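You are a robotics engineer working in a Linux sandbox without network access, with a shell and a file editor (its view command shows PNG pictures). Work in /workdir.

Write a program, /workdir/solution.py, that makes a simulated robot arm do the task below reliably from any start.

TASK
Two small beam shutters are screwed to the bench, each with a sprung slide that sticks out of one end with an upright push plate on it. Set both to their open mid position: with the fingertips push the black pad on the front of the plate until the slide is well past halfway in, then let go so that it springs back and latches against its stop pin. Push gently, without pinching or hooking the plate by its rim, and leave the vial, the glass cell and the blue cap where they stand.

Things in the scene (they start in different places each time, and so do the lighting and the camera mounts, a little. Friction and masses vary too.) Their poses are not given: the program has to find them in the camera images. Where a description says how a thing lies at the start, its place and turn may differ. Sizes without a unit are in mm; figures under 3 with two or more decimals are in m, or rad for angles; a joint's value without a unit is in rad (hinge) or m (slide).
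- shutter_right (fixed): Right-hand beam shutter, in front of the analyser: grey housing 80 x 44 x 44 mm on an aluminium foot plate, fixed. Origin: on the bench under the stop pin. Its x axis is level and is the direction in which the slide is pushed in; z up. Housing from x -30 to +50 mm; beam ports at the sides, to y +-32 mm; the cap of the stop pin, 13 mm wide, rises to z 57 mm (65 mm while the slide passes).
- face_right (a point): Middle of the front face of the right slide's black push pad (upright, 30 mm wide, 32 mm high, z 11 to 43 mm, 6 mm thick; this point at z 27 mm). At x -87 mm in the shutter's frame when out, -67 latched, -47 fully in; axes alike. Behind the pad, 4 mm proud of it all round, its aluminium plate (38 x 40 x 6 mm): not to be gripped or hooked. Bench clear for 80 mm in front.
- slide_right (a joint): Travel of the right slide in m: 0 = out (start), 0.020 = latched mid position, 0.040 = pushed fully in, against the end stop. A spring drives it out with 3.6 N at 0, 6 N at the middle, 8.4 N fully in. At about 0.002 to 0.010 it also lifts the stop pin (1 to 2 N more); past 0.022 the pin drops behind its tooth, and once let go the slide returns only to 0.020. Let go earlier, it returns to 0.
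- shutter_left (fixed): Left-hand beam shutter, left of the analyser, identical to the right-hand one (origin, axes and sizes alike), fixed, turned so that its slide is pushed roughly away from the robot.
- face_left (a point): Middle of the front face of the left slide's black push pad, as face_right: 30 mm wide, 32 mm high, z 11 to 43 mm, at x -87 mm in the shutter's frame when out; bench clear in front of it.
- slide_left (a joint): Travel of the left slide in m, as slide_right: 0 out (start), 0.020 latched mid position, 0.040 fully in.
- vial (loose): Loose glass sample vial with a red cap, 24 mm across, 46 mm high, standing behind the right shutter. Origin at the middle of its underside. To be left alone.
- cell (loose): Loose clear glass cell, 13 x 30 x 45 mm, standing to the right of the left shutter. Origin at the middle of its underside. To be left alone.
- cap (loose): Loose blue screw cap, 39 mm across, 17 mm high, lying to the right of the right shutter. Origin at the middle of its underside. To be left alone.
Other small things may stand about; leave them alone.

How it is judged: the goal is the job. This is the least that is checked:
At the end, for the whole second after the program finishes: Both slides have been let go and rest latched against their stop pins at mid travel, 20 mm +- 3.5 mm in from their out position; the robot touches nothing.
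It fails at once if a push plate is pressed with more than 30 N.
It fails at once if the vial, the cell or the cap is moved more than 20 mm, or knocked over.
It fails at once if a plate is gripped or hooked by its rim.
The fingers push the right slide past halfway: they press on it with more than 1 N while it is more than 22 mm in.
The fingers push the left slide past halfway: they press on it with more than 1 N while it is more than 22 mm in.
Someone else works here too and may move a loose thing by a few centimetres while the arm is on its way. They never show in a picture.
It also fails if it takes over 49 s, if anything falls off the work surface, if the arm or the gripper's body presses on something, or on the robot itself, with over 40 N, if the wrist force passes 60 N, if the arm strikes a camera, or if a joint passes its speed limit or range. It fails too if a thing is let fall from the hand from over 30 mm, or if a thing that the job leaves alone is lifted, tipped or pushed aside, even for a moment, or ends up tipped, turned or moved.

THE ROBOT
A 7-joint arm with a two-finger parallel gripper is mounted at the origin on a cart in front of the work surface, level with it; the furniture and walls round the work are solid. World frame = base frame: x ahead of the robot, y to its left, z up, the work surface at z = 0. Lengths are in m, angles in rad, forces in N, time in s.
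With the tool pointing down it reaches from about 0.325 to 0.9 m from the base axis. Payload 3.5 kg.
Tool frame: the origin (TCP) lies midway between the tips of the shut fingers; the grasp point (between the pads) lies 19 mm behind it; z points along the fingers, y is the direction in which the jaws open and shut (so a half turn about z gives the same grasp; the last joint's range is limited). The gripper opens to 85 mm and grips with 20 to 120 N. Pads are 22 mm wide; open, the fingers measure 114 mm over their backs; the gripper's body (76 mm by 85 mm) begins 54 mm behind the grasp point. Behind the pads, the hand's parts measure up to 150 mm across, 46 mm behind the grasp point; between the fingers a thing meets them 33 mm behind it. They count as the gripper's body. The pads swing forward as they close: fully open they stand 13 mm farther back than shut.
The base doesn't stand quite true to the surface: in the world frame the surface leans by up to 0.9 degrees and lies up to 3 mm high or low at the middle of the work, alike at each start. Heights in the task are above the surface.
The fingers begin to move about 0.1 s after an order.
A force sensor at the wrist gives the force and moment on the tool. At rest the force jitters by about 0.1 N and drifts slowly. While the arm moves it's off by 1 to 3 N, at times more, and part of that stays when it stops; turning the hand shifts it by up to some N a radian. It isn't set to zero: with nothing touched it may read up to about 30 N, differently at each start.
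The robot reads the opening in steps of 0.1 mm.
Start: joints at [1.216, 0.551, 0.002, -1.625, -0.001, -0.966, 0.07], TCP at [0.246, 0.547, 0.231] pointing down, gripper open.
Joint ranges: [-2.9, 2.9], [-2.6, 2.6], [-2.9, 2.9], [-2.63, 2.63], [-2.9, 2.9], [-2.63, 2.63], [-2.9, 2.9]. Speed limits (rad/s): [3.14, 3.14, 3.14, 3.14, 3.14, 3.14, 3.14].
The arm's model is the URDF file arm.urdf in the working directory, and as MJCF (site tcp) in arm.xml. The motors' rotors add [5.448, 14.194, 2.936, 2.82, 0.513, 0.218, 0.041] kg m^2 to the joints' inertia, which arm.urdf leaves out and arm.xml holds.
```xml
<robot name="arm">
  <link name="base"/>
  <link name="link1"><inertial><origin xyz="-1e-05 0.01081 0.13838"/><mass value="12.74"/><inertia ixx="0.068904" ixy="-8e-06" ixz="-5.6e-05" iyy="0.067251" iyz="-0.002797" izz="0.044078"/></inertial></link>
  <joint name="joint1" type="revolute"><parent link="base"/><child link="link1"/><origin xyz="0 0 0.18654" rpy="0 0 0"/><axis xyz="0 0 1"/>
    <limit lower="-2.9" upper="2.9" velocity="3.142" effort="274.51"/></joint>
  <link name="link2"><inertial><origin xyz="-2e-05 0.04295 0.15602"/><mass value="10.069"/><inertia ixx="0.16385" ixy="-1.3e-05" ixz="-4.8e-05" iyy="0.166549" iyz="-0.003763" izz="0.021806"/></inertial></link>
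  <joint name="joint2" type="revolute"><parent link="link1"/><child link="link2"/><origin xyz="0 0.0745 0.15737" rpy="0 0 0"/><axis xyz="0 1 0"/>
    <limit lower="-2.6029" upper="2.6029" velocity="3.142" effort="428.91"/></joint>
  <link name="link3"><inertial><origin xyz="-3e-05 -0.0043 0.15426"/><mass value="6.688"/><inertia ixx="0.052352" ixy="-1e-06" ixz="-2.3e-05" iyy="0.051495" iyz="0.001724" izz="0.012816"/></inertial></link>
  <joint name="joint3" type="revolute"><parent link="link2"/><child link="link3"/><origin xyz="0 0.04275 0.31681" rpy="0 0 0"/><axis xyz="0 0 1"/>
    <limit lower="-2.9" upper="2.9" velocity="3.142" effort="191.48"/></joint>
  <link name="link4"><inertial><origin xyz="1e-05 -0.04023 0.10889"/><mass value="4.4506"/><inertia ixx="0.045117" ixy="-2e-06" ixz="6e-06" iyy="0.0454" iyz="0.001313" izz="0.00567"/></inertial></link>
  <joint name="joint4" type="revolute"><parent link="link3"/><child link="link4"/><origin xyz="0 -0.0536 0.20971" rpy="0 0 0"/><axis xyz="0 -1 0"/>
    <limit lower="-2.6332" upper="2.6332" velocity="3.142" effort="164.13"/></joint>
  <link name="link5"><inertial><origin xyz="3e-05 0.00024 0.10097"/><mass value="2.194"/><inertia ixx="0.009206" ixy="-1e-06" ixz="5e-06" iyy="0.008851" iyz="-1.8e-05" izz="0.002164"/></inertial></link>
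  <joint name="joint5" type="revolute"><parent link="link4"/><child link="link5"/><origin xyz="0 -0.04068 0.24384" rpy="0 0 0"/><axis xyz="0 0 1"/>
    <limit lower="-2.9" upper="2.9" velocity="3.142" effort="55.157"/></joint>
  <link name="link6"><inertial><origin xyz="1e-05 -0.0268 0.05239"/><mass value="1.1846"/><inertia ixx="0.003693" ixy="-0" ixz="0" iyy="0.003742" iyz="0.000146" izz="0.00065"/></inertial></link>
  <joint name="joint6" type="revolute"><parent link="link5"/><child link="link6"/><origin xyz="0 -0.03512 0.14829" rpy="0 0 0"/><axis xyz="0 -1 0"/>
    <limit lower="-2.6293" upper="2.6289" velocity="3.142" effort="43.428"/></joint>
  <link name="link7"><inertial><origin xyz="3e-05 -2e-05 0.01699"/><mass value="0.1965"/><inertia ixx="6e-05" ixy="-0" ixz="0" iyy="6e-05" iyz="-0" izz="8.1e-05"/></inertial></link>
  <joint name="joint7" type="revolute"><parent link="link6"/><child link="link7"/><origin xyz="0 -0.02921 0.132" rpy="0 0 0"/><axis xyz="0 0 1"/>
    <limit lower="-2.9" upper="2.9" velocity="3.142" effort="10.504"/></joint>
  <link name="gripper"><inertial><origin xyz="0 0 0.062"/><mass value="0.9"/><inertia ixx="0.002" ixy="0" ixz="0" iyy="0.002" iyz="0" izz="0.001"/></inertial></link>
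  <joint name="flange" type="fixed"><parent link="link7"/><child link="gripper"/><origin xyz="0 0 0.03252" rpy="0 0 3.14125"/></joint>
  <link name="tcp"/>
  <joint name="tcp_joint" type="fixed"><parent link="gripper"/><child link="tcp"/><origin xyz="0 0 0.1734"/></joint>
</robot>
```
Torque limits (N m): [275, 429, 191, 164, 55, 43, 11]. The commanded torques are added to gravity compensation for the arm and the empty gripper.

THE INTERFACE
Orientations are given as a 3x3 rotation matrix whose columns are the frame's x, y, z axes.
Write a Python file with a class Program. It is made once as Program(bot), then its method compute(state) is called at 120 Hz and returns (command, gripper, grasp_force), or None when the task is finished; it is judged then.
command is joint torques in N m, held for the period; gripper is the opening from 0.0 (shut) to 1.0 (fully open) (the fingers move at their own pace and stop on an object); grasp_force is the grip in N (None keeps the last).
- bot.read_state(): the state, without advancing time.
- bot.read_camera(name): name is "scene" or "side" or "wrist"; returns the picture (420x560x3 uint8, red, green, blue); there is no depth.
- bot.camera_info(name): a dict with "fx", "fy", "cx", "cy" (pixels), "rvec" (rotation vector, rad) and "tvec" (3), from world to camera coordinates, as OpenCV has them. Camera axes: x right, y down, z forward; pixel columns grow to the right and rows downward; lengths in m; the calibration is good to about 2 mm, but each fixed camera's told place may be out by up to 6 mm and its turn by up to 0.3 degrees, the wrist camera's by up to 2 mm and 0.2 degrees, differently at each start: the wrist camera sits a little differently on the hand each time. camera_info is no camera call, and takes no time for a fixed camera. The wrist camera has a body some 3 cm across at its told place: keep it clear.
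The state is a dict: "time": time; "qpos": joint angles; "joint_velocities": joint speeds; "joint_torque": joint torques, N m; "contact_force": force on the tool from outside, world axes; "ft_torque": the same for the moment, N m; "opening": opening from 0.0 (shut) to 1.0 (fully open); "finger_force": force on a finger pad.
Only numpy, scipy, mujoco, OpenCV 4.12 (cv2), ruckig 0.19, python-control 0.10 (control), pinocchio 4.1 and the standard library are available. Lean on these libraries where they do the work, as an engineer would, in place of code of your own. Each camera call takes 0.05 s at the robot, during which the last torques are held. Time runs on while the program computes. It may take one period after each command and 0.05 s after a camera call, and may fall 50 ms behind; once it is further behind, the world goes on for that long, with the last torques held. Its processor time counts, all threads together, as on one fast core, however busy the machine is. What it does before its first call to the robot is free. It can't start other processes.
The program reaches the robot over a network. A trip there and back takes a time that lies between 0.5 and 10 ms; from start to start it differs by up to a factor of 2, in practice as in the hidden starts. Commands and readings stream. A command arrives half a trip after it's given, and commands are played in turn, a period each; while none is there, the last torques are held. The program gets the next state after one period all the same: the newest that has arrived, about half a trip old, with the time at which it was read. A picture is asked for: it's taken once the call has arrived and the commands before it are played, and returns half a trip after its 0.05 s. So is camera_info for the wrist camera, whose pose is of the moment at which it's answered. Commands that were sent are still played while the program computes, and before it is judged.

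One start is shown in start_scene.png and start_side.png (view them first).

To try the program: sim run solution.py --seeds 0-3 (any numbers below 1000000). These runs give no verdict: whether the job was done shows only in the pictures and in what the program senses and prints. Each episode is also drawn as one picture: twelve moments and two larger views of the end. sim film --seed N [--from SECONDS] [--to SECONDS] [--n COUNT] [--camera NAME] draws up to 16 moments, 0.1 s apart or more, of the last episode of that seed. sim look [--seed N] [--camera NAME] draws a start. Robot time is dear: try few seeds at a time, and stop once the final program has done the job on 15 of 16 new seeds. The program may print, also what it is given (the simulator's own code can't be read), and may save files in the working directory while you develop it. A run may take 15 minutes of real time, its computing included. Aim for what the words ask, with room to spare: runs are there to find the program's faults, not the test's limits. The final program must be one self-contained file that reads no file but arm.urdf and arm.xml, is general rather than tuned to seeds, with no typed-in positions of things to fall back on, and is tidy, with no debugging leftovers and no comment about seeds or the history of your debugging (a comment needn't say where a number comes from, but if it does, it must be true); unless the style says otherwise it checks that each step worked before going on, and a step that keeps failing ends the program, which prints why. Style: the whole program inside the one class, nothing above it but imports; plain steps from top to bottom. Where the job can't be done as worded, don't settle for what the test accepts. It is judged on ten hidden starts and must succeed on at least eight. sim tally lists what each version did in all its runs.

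View /workdir/start_scene.png

View /workdir/start_side.png

```bash
cd /workdir; ls -la; cat arm.xml; sim --help; nproc; python -c "import sys; print(sys.version)"
```

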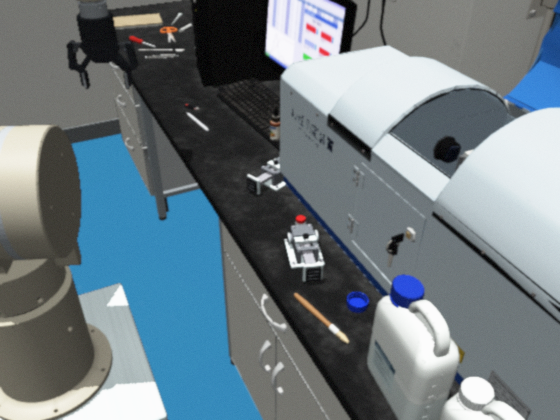

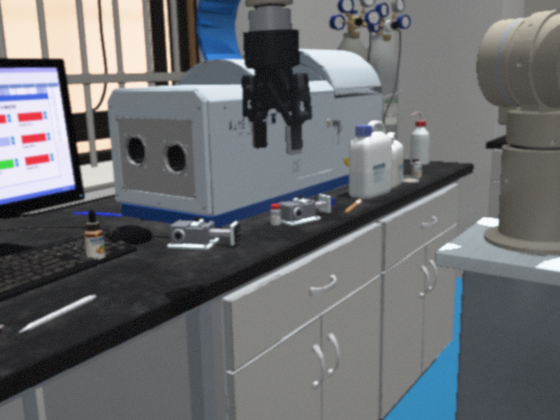

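```text
total 736
drwxr-xr-x  3 agent agent   4096 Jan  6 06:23 .
drwxr-xr-x 23 root  root    4096 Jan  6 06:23 ..
-rw-r--r--  1 agent agent   3490 Jan  1  1970 arm.urdf
-rw-r--r--  1 agent agent   2423 Jan  1  1970 arm.xml
drwxr-xr-x  2 agent agent   4096 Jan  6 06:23 pics
-rw-r--r--  1 agent agent 368364 Jan  1  1970 start_scene.png
-rw-r--r--  1 agent agent 361697 Jan  1  1970 start_side.png
<mujoco model="arm">
  <compiler angle="radian" eulerseq="XYZ"/>
  <worldbody>
    <body name="link1" pos="0 0 0.18654" euler="0 0 0">
      <joint name="joint1" axis="0 0 1" range="-2.9 2.9" armature="5.45"/>
      <inertial pos="-1e-05 0.01081 0.13838" mass="12.74" fullinertia="0.068904 0.067251 0.044078 -8e-06 -5.6e-05 -0.002797"/>
      <body name="link2" pos="0 0.0745 0.15737" euler="0 0 0">
        <joint name="joint2" axis="0 1 0" range="-2.6029 2.6029" armature="14.2"/>
        <inertial pos="-2e-05 0.04295 0.15602" mass="10.069" fullinertia="0.16385 0.166549 0.021806 -1.3e-05 -4.8e-05 -0.003763"/>
        <body name="link3" pos="0 0.04275 0.31681" euler="0 0 0">
          <joint name="joint3" axis="0 0 1" range="-2.9 2.9" armature="2.94"/>
          <inertial pos="-3e-05 -0.0043 0.15426" mass="6.688" fullinertia="0.052352 0.051495 0.012816 -1e-06 -2.3e-05 0.001724"/>
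          <body name="link4" pos="0 -0.0536 0.20971" euler="0 0 0">
            <joint name="joint4" axis="0 -1 0" range="-2.6332 2.6332" armature="2.82"/>
            <inertial pos="1e-05 -0.04023 0.10889" mass="4.4506" fullinertia="0.045117 0.0454 0.00567 -2e-06 6e-06 0.001313"/>
            <body name="link5" pos="0 -0.04068 0.24384" euler="0 0 0">
              <joint name="joint5" axis="0 0 1" range="-2.9 2.9" armature="0.513"/>
              <inertial pos="3e-05 0.00024 0.10097" mass="2.194" fullinertia="0.009206 0.008851 0.002164 -1e-06 5e-06 -1.8e-05"/>
              <body name="link6" pos="0 -0.03512 0.14829" euler="0 0 0">
                <joint name="joint6" axis="0 -1 0" range="-2.6293 2.6289" armature="0.218"/>
                <inertial pos="1e-05 -0.0268 0.05239" mass="1.1846" fullinertia="0.003693 0.003742 0.00065 -0 0 0.000146"/>
                <body name="link7" pos="0 -0.02921 0.132" euler="0 0 0">
                  <joint name="joint7" axis="0 0 1" range="-2.9 2.9" armature="0.0408"/>
                  <inertial pos="3e-05 -2e-05 0.01699" mass="0.1965" fullinertia="6e-05 6e-05 8.1e-05 -0 0 -0"/>
                  <body name="gripper" pos="0 0 0.03252" euler="0 0 3.14125">
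                    <inertial pos="0 0 0.062" mass="0.9" diaginertia="0.002 0.002 0.001"/>
                    <site name="tcp" pos="0 0 0.1734"/>
                  </body>
                </body>
              </body>
            </body>
          </body>
        </body>
      </body>
    </body>
  </worldbody>
</mujoco>usage: sim [-h] {run,look,film,tally} ...

positional arguments:
  {run,look,film,tally}

options:
  -h, --help            show this help message and exit
4
3.13.15 (main, Aug  5 2026, 12:25:43) [GCC 15.3.0]
```

```bash
cd /workdir; for c in run look film tally; do sim $c --help; done; sim look --seed 0 --camera wrist; ls pics
```

```text
usage: sim run [-h] [--seeds SEEDS] [--film] program

positional arguments:
  program

options:
  -h, --help     show this help message and exit
  --seeds SEEDS
  --film
usage: sim look [-h] [--seed SEED] [--camera CAMERA]

options:
  -h, --help       show this help message and exit
  --seed SEED
  --camera CAMERA
usage: sim film [-h] [--seed SEED] [--from START] [--to STOP] [--n N]
                [--camera CAMERA]

options:
  -h, --help       show this help message and exit
  --seed SEED
  --from START
  --to STOP
  --n N
  --camera CAMERA
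usage: sim tally [-h] [program]

positional arguments:
  program

options:
  -h, --help  show this help message and exit
picture: /workdir/pics/look_1.png
look_1.png
```

```bash
cd /workdir; for s in 1 2 3 4 5 6; do sim look --seed $s --camera scene;  done; for s in 1 2 3 4 5 6; do sim look --seed $s --camera side;  done; python -c "
import cv2,numpy as np
for k,n in ((2,'a'),(8,'b')):
    im=[cv2.imread(f'pics/look_{i}.png') for i in range(k,k+6)]
    print(im[0].shape)
    cv2.imwrite(f'/tmp/{n}.png',np.vstack([np.hstack(im[:3]),np.hstack(im[3:])]))
"
```

View /workdir/pics/look_1.png

View /tmp/a.png

View /tmp/b.png

```text
picture: /workdir/pics/look_2.png
picture: /workdir/pics/look_3.png
picture: /workdir/pics/look_4.png
picture: /workdir/pics/look_5.png
picture: /workdir/pics/look_6.png
picture: /workdir/pics/look_7.png
picture: /workdir/pics/look_8.png
picture: /workdir/pics/look_9.png
picture: /workdir/pics/look_10.png
picture: /workdir/pics/look_11.png
picture: /workdir/pics/look_12.png
picture: /workdir/pics/look_13.png
(420, 560, 3)
(420, 560, 3)
```

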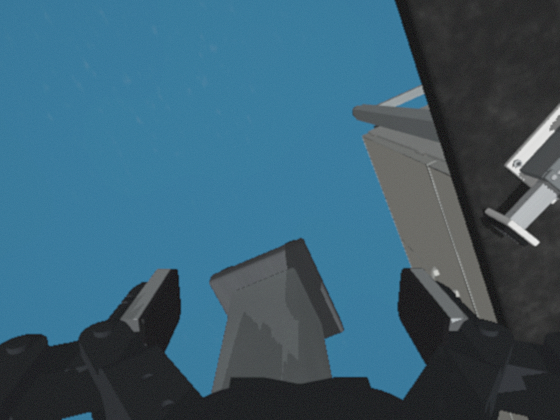

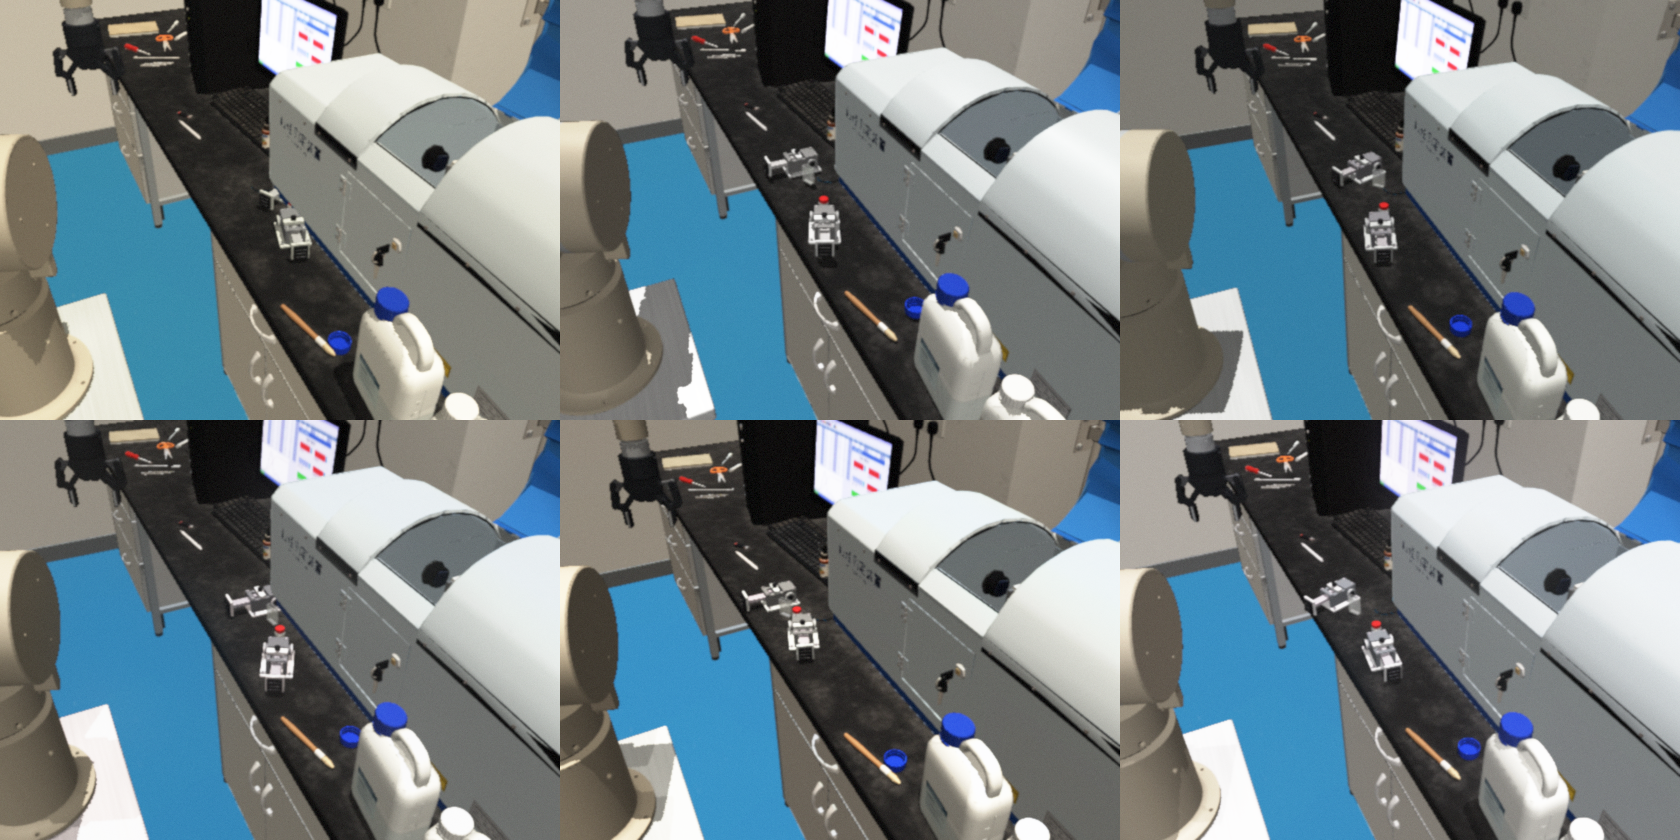

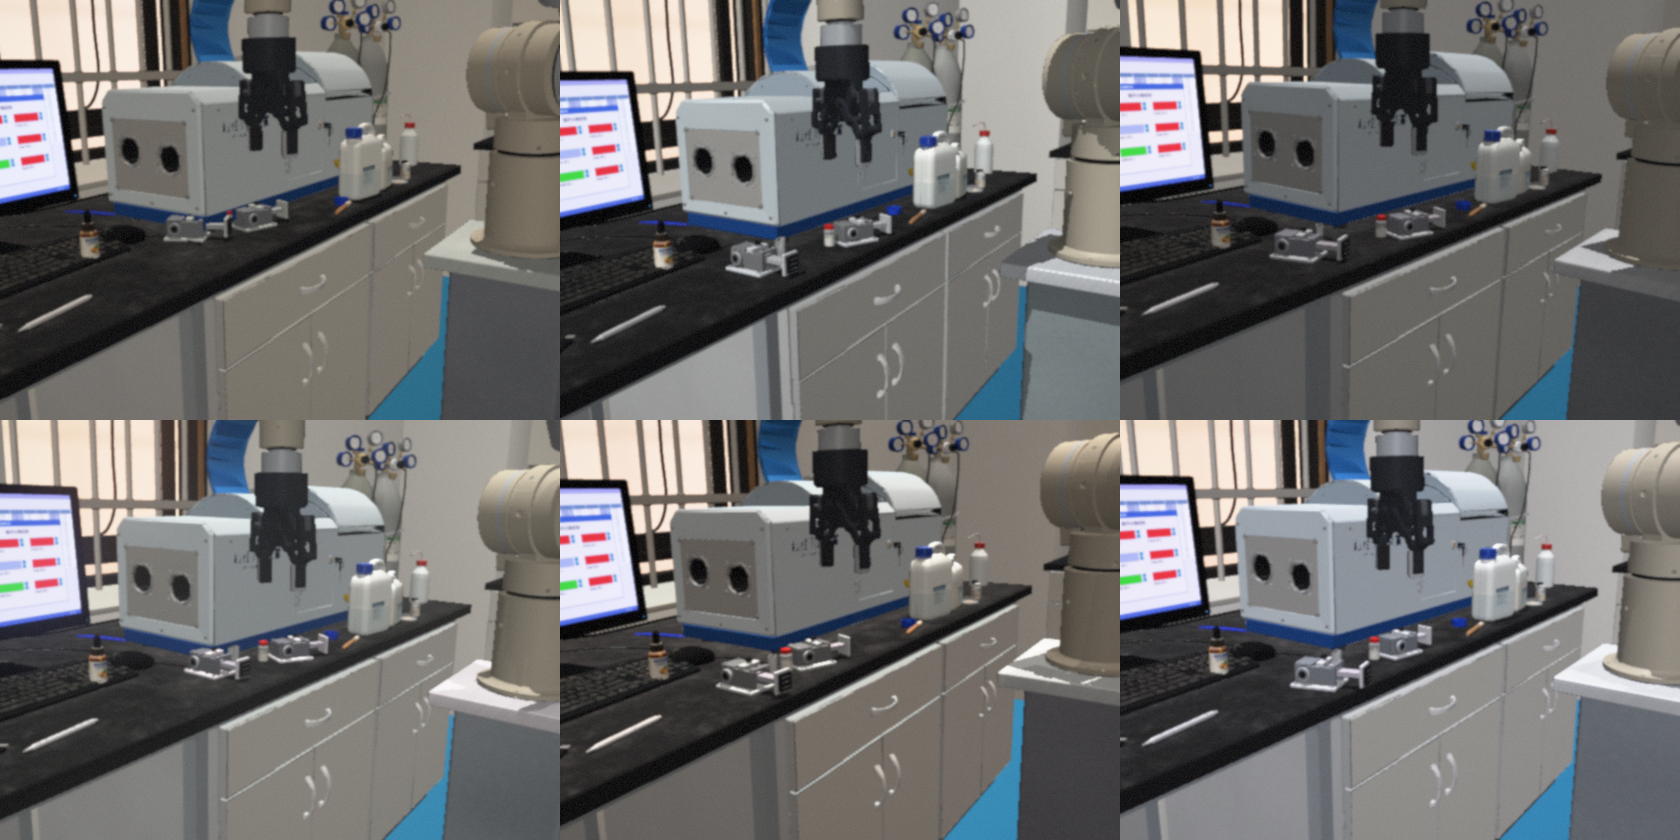

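```bash
mkdir -p /workdir/dev; cd /workdir; cat > dev/p0.py <<'E'
import numpy as np, cv2, pickle, time
class Program:
    def __init__(s,bot):
        s.bot=bot
        st=bot.read_state(); print(st)
        d={'st':st}
        for n in('scene','side','wrist'):
            d[n]=(bot.read_camera(n),bot.camera_info(n)); print(n,d[n][1])
        print(bot.read_state())
        pickle.dump(d,open('dev/p0.pkl','wb'))
    def compute(s,st):
        return None
E
sim run dev/p0.py --seeds 0; python - <<'E'
import pickle,numpy as np,cv2,mujoco
np.set_printoptions(precision=4,suppress=True)
d=pickle.load(open('/workdir/dev/p0.pkl','rb'))
m=mujoco.MjModel.from_xml_path('/workdir/arm.xml');D=mujoco.MjData(m);D.qpos[:]=d['st']['qpos'];mujoco.mj_forward(m,D)
p=D.site_xpos[0];Rt=D.site_xmat[0].reshape(3,3);print(p,Rt);print(D.xpos)
for n in('scene','side','wrist'):
    i=d[n][1];R=cv2.Rodrigues(np.array(i['rvec']))[0];c=-R.T@np.array(i['tvec']).ravel();print(n,c,'\n',R.T)
print(Rt.T@(c-p),Rt.T@R.T)
E
```

```text
seed 0: ran (1.47 s)
  peaks (forces smoothed over 0.04 s; joint_speed as a share of its limit): {'wrist_N': 1.14, 'joint_speed': 0.03}
  printed:
    {'time': 0.0, 'qpos': array([ 1.21582596e+00,  5.60544644e-01,  3.12875056e-03, -1.63027541e+00,
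           -1.73592829e-04, -9.65411954e-01,  7.03239816e-02]), 'joint_velocities': array([-1.04914741e-03, -4.35003131e-04, -8.64611127e-04, -3.46039426e-05,
            4.92774432e-04,  1.60764106e-03,  1.58635608e-04]), 'joint_torque': array([ 2.01911864e-02, -6.81779569e+01, -5.26877860e+00,  1.76170740e+01,
           -1.01681029e+00, -1.48727872e-01,  4.77515525e-02]), 'contact_force': array([  4.8651628 ,   9.27988868, -15.5392868 ]), 'ft_torque': array([ 0.22560105, -0.28516772, -0.10091007]), 'finger_force': 0.0, 'opening': 1.0003278688524588}
    scene {'fx': 524.0032216802022, 'fy': 524.0032216802022, 'cx': 271.93481322399396, 'cy': 215.75399713050865, 'rvec': array([ 2.14692001, -0.49304295,  0.21396431]), 'tvec': array([-0.36714106,  0.25596781,  0.86237966])}
    side {'fx': 595.4841665430552, 'fy': 595.4841665430552, 'cx': 277.6692322315165, 'cy': 212.55527242587618, 'rvec': array([ 0.62797444, -2.0995752 ,  1.6700428 ]), 'tvec': array([0.50126671, 0.06389849, 1.20857241])}
    wrist {'fx': 365.733604859108, 'fy': 365.733604859108, 'cx': 276.7784317507137, 'cy': 207.22377915782158, 'rvec': array([-2.79684519,  0.59854002,  0.08804698]), 'tvec': array([0.00487594, 0.53463775, 0.5383473 ])}
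    {'time': 0.175, 'qpos': array([ 1.21587735e+00,  5.60551015e-01,  3.10676921e-03, -1.63030088e+00,
           -1.89118957e-04, -9.65386407e-01,  7.03039071e-02]), 'joint_velocities': array([ 7.82192083e-04,  6.54386773e-04, -8.27910083e-04, -5.73984493e-04,
            2.23651290e-04, -7.07617613e-04, -8.09378619e-06]), 'joint_torque': array([  0.10684897, -66.66971499,  -5.30919842,  16.89157684,
            -1.04888448,  -0.14660037,   0.08352734]), 'contact_force': array([  4.81065663,   9.37081808, -15.4302995 ]), 'ft_torque': array([ 0.22833656, -0.27233319, -0.10174244]), 'finger_force': 0.0, 'opening': 1.0003278688524588}
1 run
[0.2438 0.5437 0.2239] [[ 0.4097  0.9122 -0.0065]
 [ 0.9121 -0.4098 -0.0132]
 [-0.0147 -0.0005 -0.9999]]
[[ 0.      0.      0.    ]
 [ 0.      0.      0.1865]
 [-0.0699  0.0259  0.3439]
 [-0.0514  0.1987  0.6122]
 [ 0.0377  0.2847  0.7898]
 [ 0.1441  0.457   0.648 ]
 [ 0.2186  0.5582  0.5618]
 [ 0.2451  0.5464  0.4298]
 [ 0.2449  0.546   0.3972]]
scene [ 0.118  -0.6624  0.701 ] 
 [[ 0.9057 -0.2682  0.3283]
 [-0.423  -0.5197  0.7423]
 [-0.0284 -0.8111 -0.5842]]
side [-0.2476  1.2414  0.3371] 
 [[-0.8262 -0.1062  0.5532]
 [-0.5629  0.1922 -0.8038]
 [-0.021  -0.9756 -0.2186]]
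wrist [0.2682 0.6086 0.3652] 
 [[ 0.9123 -0.3924 -0.1168]
 [-0.4094 -0.8752 -0.2575]
 [-0.0012  0.2828 -0.9592]]
[ 0.0671 -0.0044 -0.1423] [[ 0.0004 -0.9632 -0.2687]
 [ 1.      0.0005 -0.0005]
 [ 0.0007 -0.2687  0.9632]]
```

```bash
cd /workdir; cat > dev/u.py <<'E'
import pickle,numpy as np,cv2,mujoco
np.set_printoptions(precision=4,suppress=True,linewidth=160)
def cam(i):
    R=cv2.Rodrigues(np.array(i['rvec'],float))[0];t=np.array(i['tvec']).ravel()
    return np.array([[i['fx'],0,i['cx']],[0,i['fy'],i['cy']],[0,0,1]]),R,t
def back(i,uv,z=0):
    K,R,t=cam(i);c=-R.T@t;d=R.T@np.linalg.solve(K,[*uv,1]);return c+d*(z-c[2])/d[2]
def proj(i,P):
    K,R,t=cam(i);p=(np.atleast_2d(P)@R.T+t)@K.T;return p[:,:2]/p[:,2:]
def tri(l):
    A=np.zeros((3,3));b=np.zeros(3)
    for i,uv in l:
        K,R,t=cam(i);c=-R.T@t;d=R.T@np.linalg.solve(K,[*uv,1]);d/=np.linalg.norm(d);M=np.eye(3)-np.outer(d,d);A+=M;b+=M@c
    return np.linalg.solve(A,b)
def ortho(im,i,z=0,x0=0.1,x1=.9,y0=-.5,y1=.9,res=.001):
    X,Y=np.meshgrid(np.arange(x1,x0,-res),np.arange(y1,y0,-res),indexing='ij')
    uv=proj(i,np.c_[X.ravel(),Y.ravel(),np.full(X.size,z)]).astype('f4').reshape(*X.shape,2)
    o=cv2.remap(im,uv[...,0],uv[...,1],cv2.INTER_LINEAR)
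    for x in np.arange(np.ceil(x0*10)/10,x1,.1):
        r=int((x1-x)/res);o[r,::4]=(0,255,0);cv2.putText(o,f'{x:.1f}',(0,r),0,.4,(255,255,0))
    for y in np.arange(np.ceil(y0*10)/10,y1,.1):
        r=min(int((y1-y)/res),o.shape[1]-1);o[::4,r]=(0,255,0);cv2.putText(o,f'{y:.1f}',(r,12),0,.4,(255,255,0))
    return o
def save(n,im): cv2.imwrite(n,im[...,::-1])
E
python - <<'E'
import sys;sys.path.insert(0,'dev')
from u import *
d=pickle.load(open('dev/p0.pkl','rb'))
save('/tmp/a.png',np.vstack([ortho(*d[n]) for n in('scene','side')]))
save('/tmp/b.png',np.vstack([cv2.resize(d[n][0],None,fx=2,fy=2,interpolation=cv2.INTER_CUBIC) for n in('scene','side')]))
E
```

View /tmp/a.png

View /tmp/b.png

```text
Traceback (most recent call last):
  File "<stdin>", line 4, in <module>
  File "/workdir/dev/u.py", line 20, in ortho
    r=int((x1-x)/res);o[r,::4]=(0,255,0);cv2.putText(o,f'{x:.1f}',(0,r),0,.4,(255,255,0))
                      ~^^^^^^^
IndexError: index 800 is out of bounds for axis 0 with size 800
```

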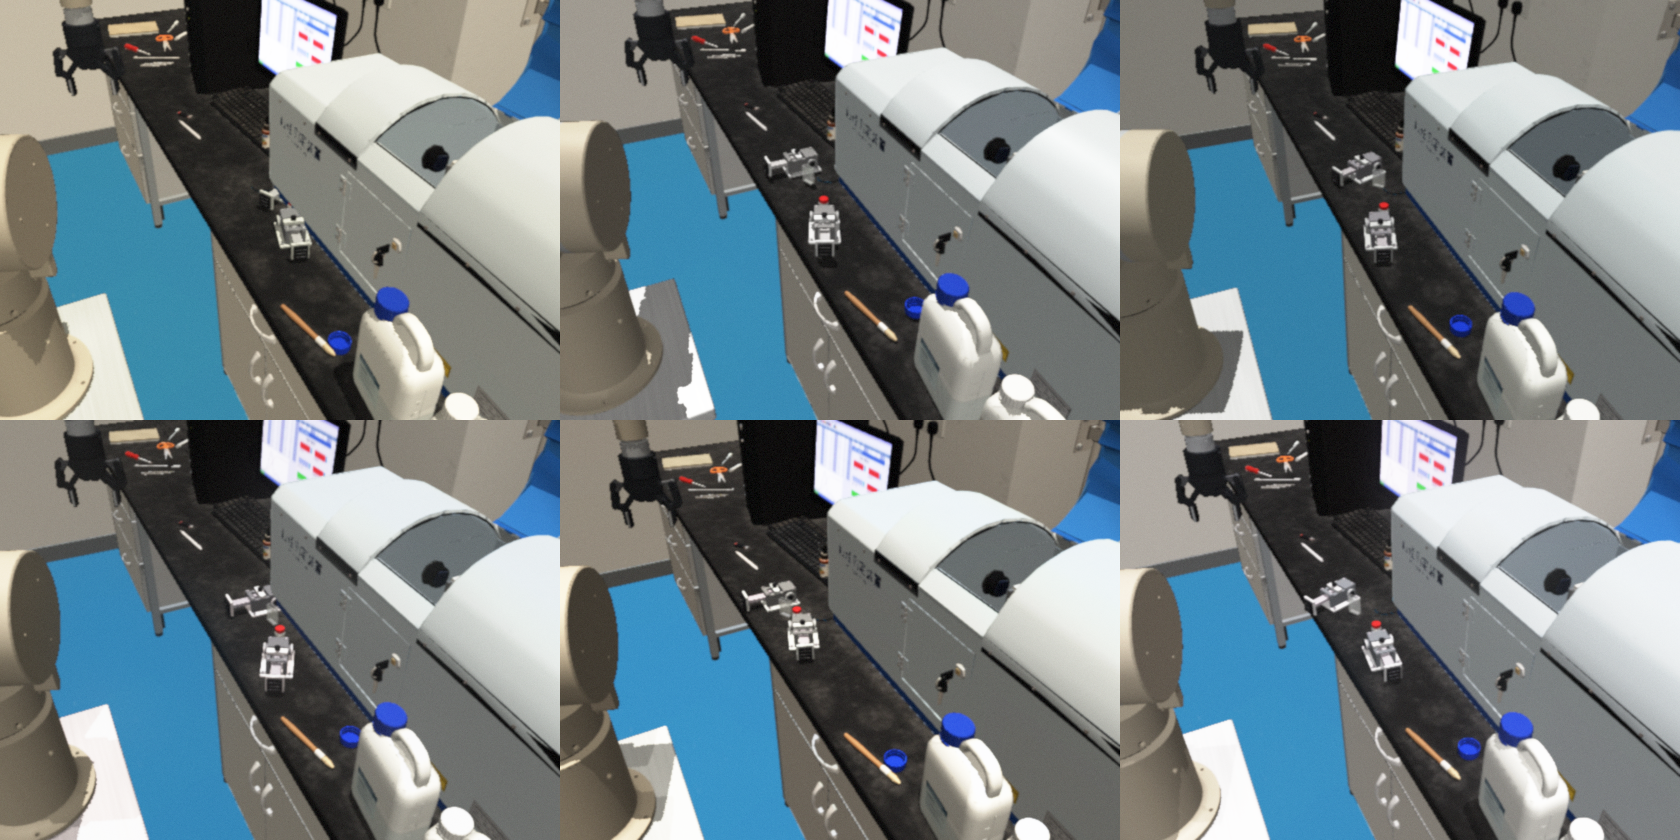

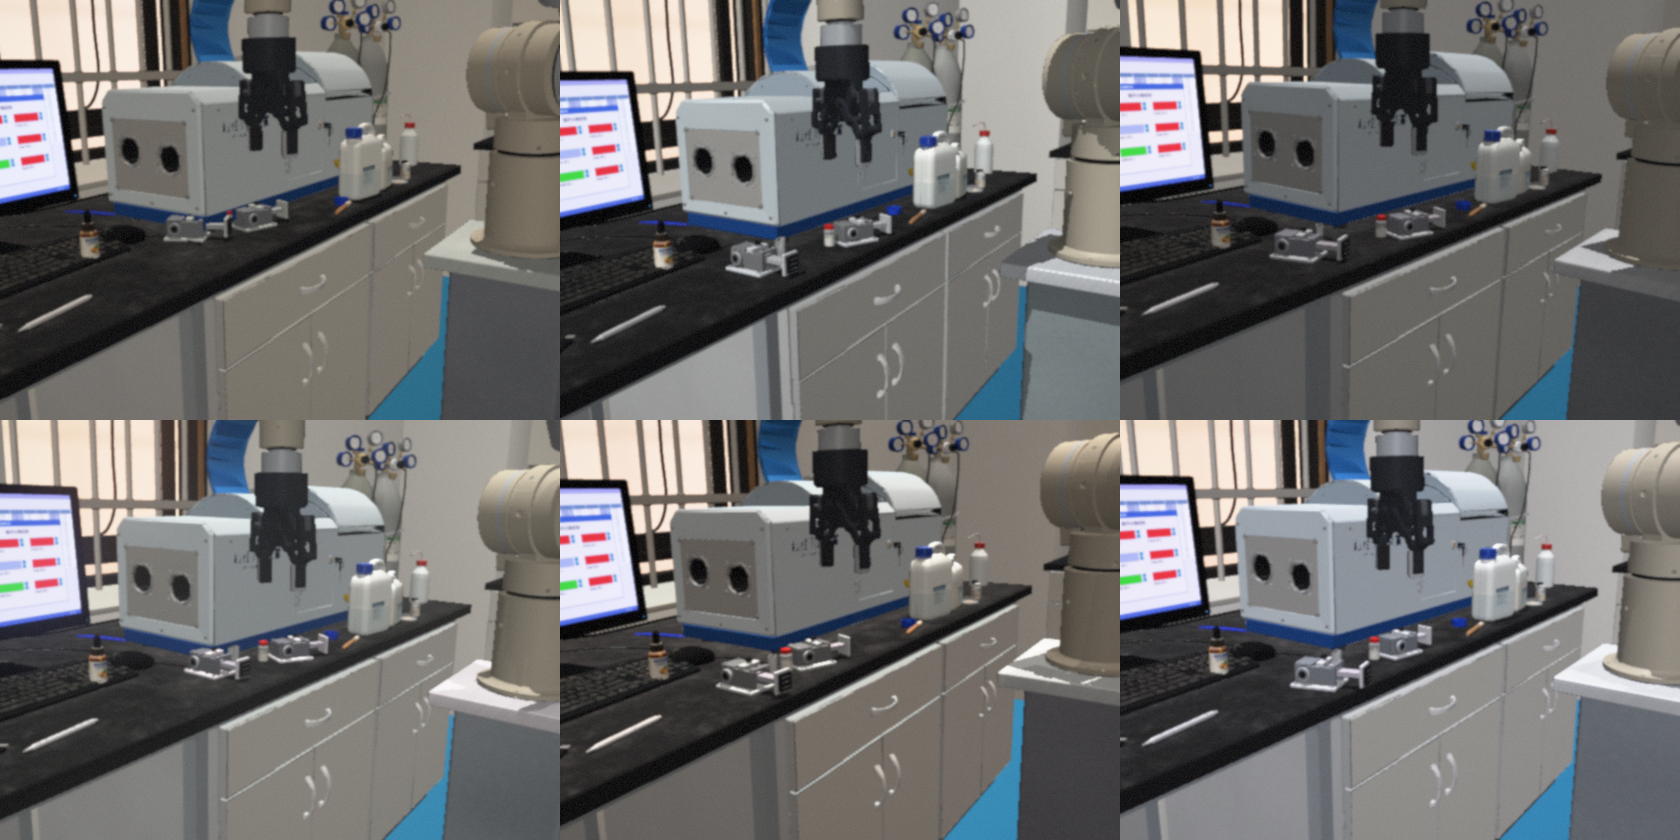

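```bash
cd /workdir; sed -i 's|r=int((x1-x)/res);|r=min(int((x1-x)/res),o.shape[0]-1);|' dev/u.py
python - <<'E'
import sys;sys.path.insert(0,'dev')
from u import *
d=pickle.load(open('dev/p0.pkl','rb'))
save('/tmp/a.png',np.vstack([ortho(*d[n]) for n in('scene','side')]))
save('/tmp/b.png',np.vstack([cv2.resize(d[n][0],None,fx=2,fy=2,interpolation=cv2.INTER_CUBIC) for n in('scene','side')]))
E
```

View /tmp/a.png

View /tmp/b.png

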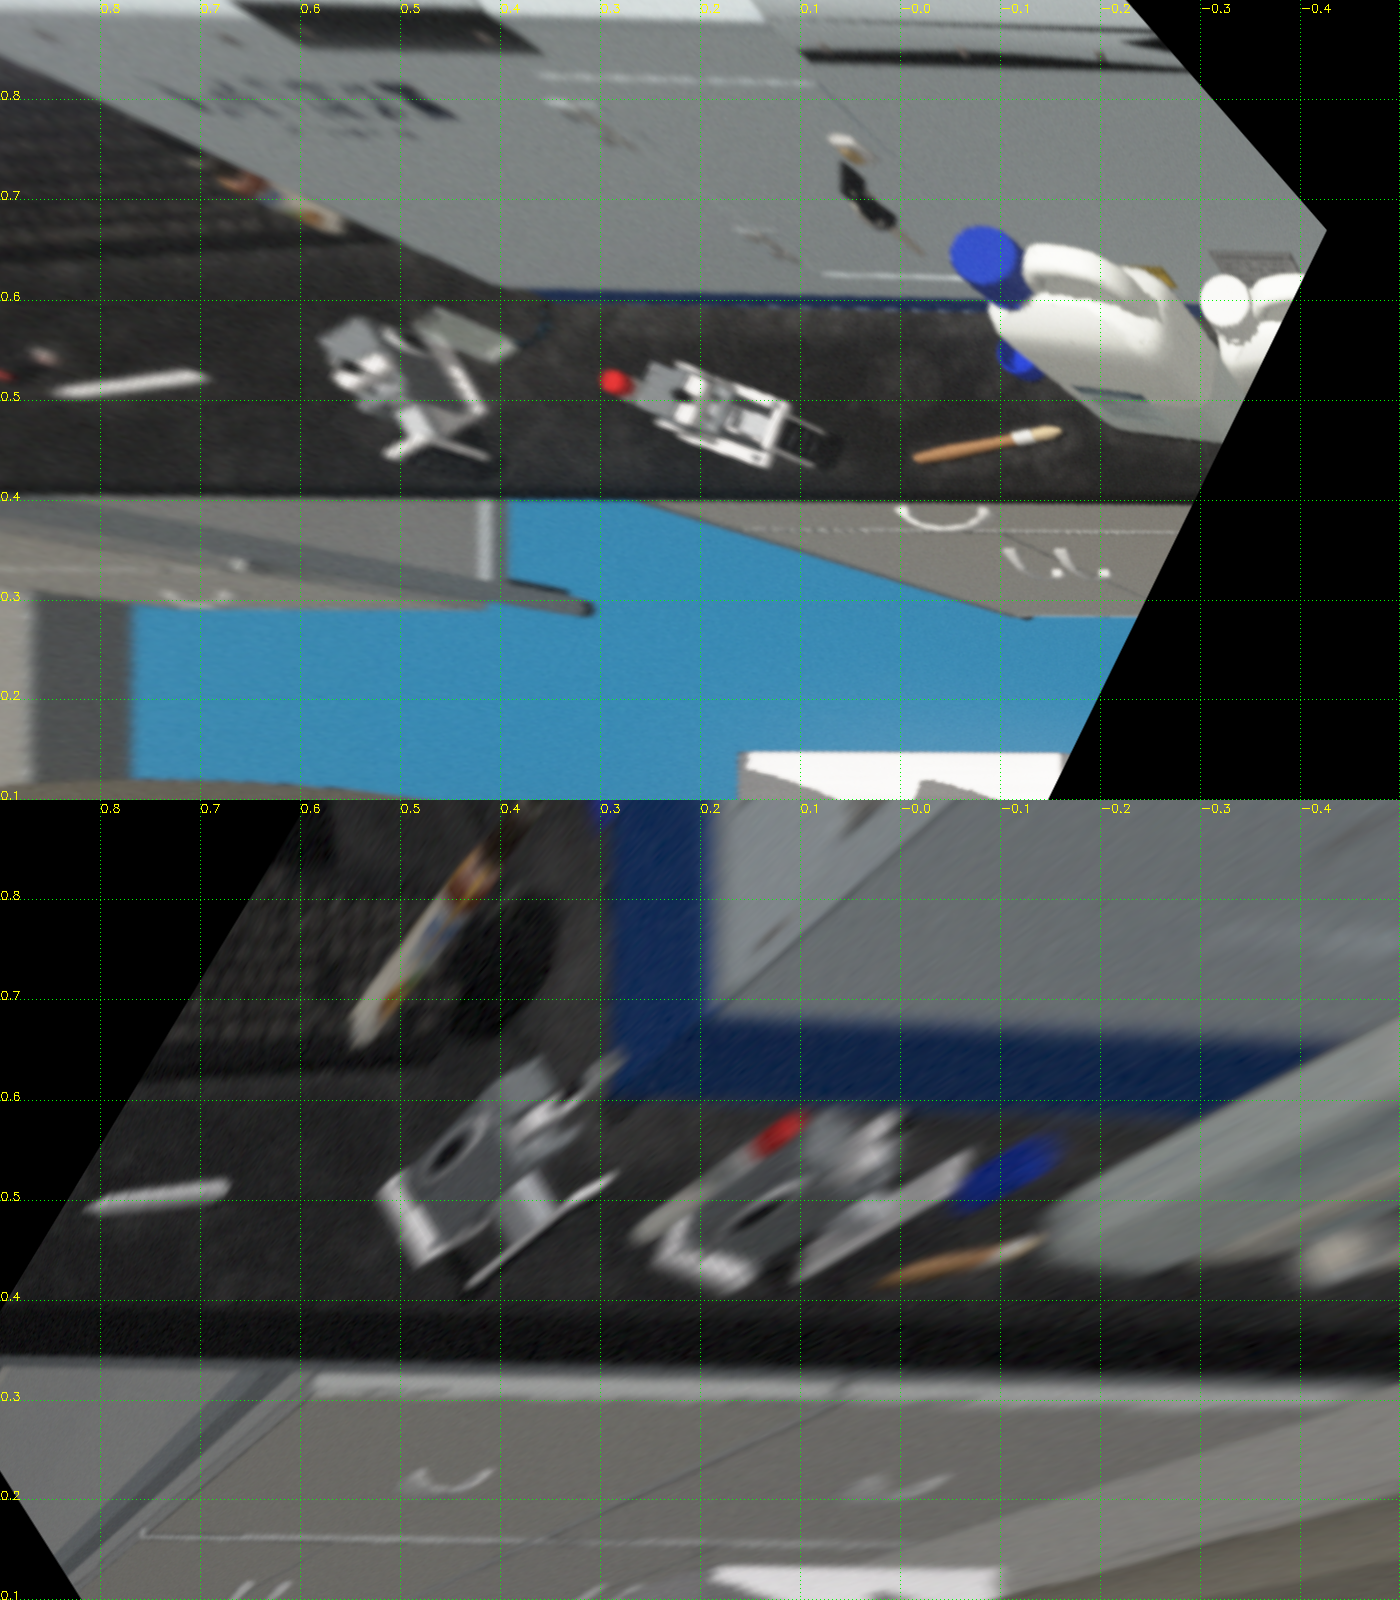

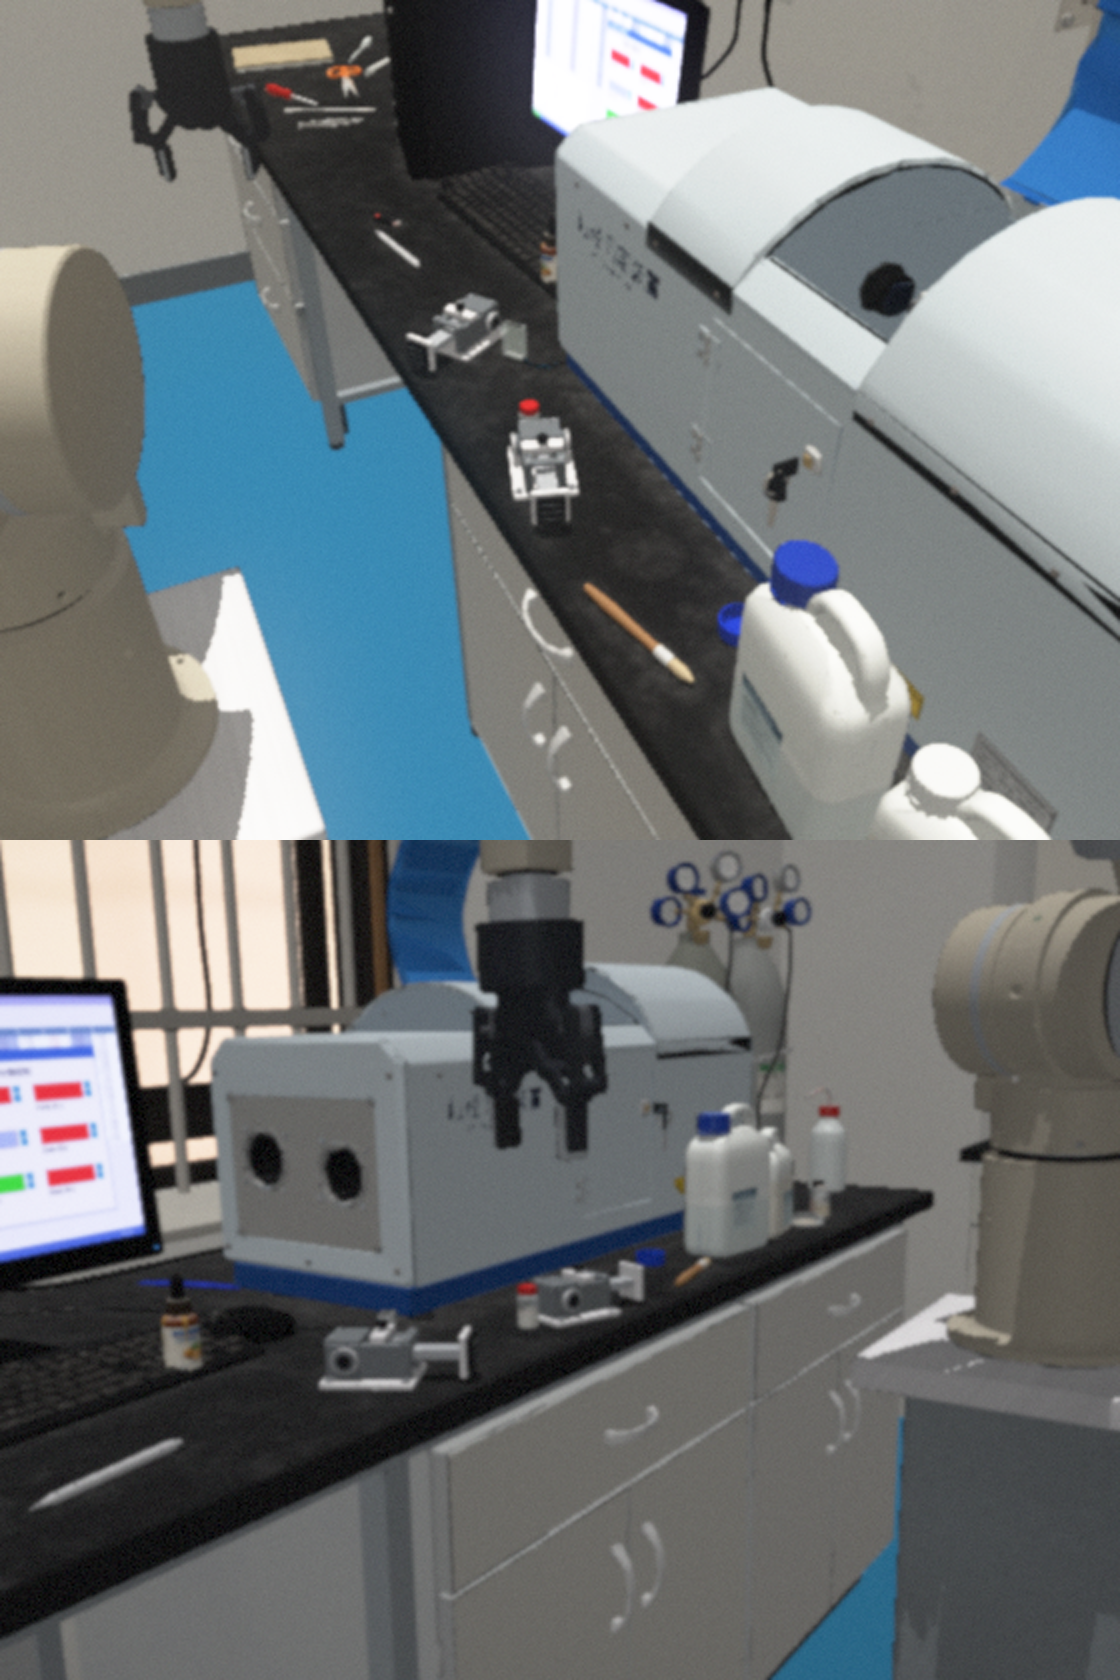

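```bash
cd /workdir; cat > dev/base.txt <<'E'
import numpy as np, cv2, pickle, time, mujoco
from scipy.spatial.transform import Rotation
class Program:
    DT=1/120
    def __init__(s,bot):
        s.bot=bot
        s.m=mujoco.MjModel.from_xml_path('arm.xml'); s.m.opt.gravity[:]=0; s.d=mujoco.MjData(s.m)
        s.state=bot.read_state(); s.q=s.state['qpos'].copy(); s.v=np.zeros(7); s.a=np.zeros(7); s.I=np.zeros(7)
        s.home=s.q.copy(); s.log=[]; s.pics=[]; s.g=s.run()
    def fk(s,q):
        s.d.qpos[:]=q; mujoco.mj_kinematics(s.m,s.d); mujoco.mj_comPos(s.m,s.d)
        return s.d.site_xpos[0].copy(), s.d.site_xmat[0].reshape(3,3).copy()
    def ik(s,p,R,q):
        J=np.zeros((6,7)); W=np.array([1,1,.3,1,1,1,1.])
        for _ in range(3):
            a,B=s.fk(q); mujoco.mj_jacSite(s.m,s.d,J[:3],J[3:],0)
            e=np.r_[p-a,Rotation.from_matrix(R@B.T).as_rotvec()]
            q=q+W*np.linalg.lstsq(J*W,e,rcond=None)[0]
        return q
    def step(s,q):
        v=(q-s.q)/s.DT; s.a=(v-s.v)/s.DT; s.v=v; s.q=q
    def move(s,p,R,T):
        p0,R0=s.fk(s.q); w=Rotation.from_matrix(R@R0.T).as_rotvec(); n=int(T/s.DT)
        for k in range(1,n+1):
            u=k/n; u=u**3*(10-15*u+6*u*u)
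            s.step(s.ik(p0+u*(np.array(p)-p0),Rotation.from_rotvec(u*w).as_matrix()@R0,s.q)); yield
    def wait(s,T):
        for _ in range(int(T/s.DT)):
            s.step(s.q); yield
    def R(s,yaw,tilt):
        return Rotation.from_euler('ZYX',[yaw,-tilt,np.pi]).as_matrix()
    def snap(s,names=('wrist',)):
        for n in names: s.pics.append((n,s.bot.read_camera(n),s.bot.camera_info(n),s.bot.read_state()))
    def compute(s,st):
        s.state=st
        try: next(s.g)
        except StopIteration:
            pickle.dump((s.pics,s.log),open('dev/out_%d.pkl'%int(abs(s.home.sum())*1e6%1e6),'wb')); print(int(abs(s.home.sum())*1e6%1e6)); return None
        w=20; e=s.q-s.v*s.DT*1.5-st['qpos']; s.I+=e*s.DT
        s.d.qpos[:]=st['qpos']; s.d.qvel[:]=s.v; s.d.qacc[:]=s.a+w*w*e+1.6*w*(s.v-st['joint_velocities'])+w*w*4*s.I
        mujoco.mj_inverse(s.m,s.d); tau=s.d.qfrc_inverse.copy()
        s.log.append((st,s.q.copy(),s.v.copy(),tau))
        return tau,0.,20.
E
(cat dev/base.txt; cat <<'E'
    def run(s):
        s.snap(('scene','side','wrist'))
        yield from s.move([.42,.3,.32],s.R(0,.27),2); yield from s.wait(.5); s.snap()
        t=time.process_time()
        while time.process_time()-t<1: pass
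        yield from s.wait(.5)
        for (x,y,yaw) in((.5,.47,.6),(.48,.17,1.25)):
            f=np.array([np.cos(yaw),np.sin(yaw),0])
            yield from s.move(np.array([x,y,.13])-.12*f,s.R(yaw,.52),2); yield from s.wait(.5); s.snap(('wrist','scene','side'))
            yield from s.move(np.array([x,y,.13])-.06*f,s.R(yaw,.27),1); yield from s.wait(.5); s.snap()
E
) > dev/p1.py; sim run dev/p1.py --seeds 0
```

```text
seed 0: stopped at 6.59 s: joint 5 passed its speed limit (6.59 s, 0.21 s of it while the program computed)
  peaks (forces smoothed over 0.04 s; joint_speed as a share of its limit): {'wrist_N': 6.79, 'joint_speed': 1.12}
seed 0 drawn, picture: /workdir/pics/film_2_0.png
1 run
```

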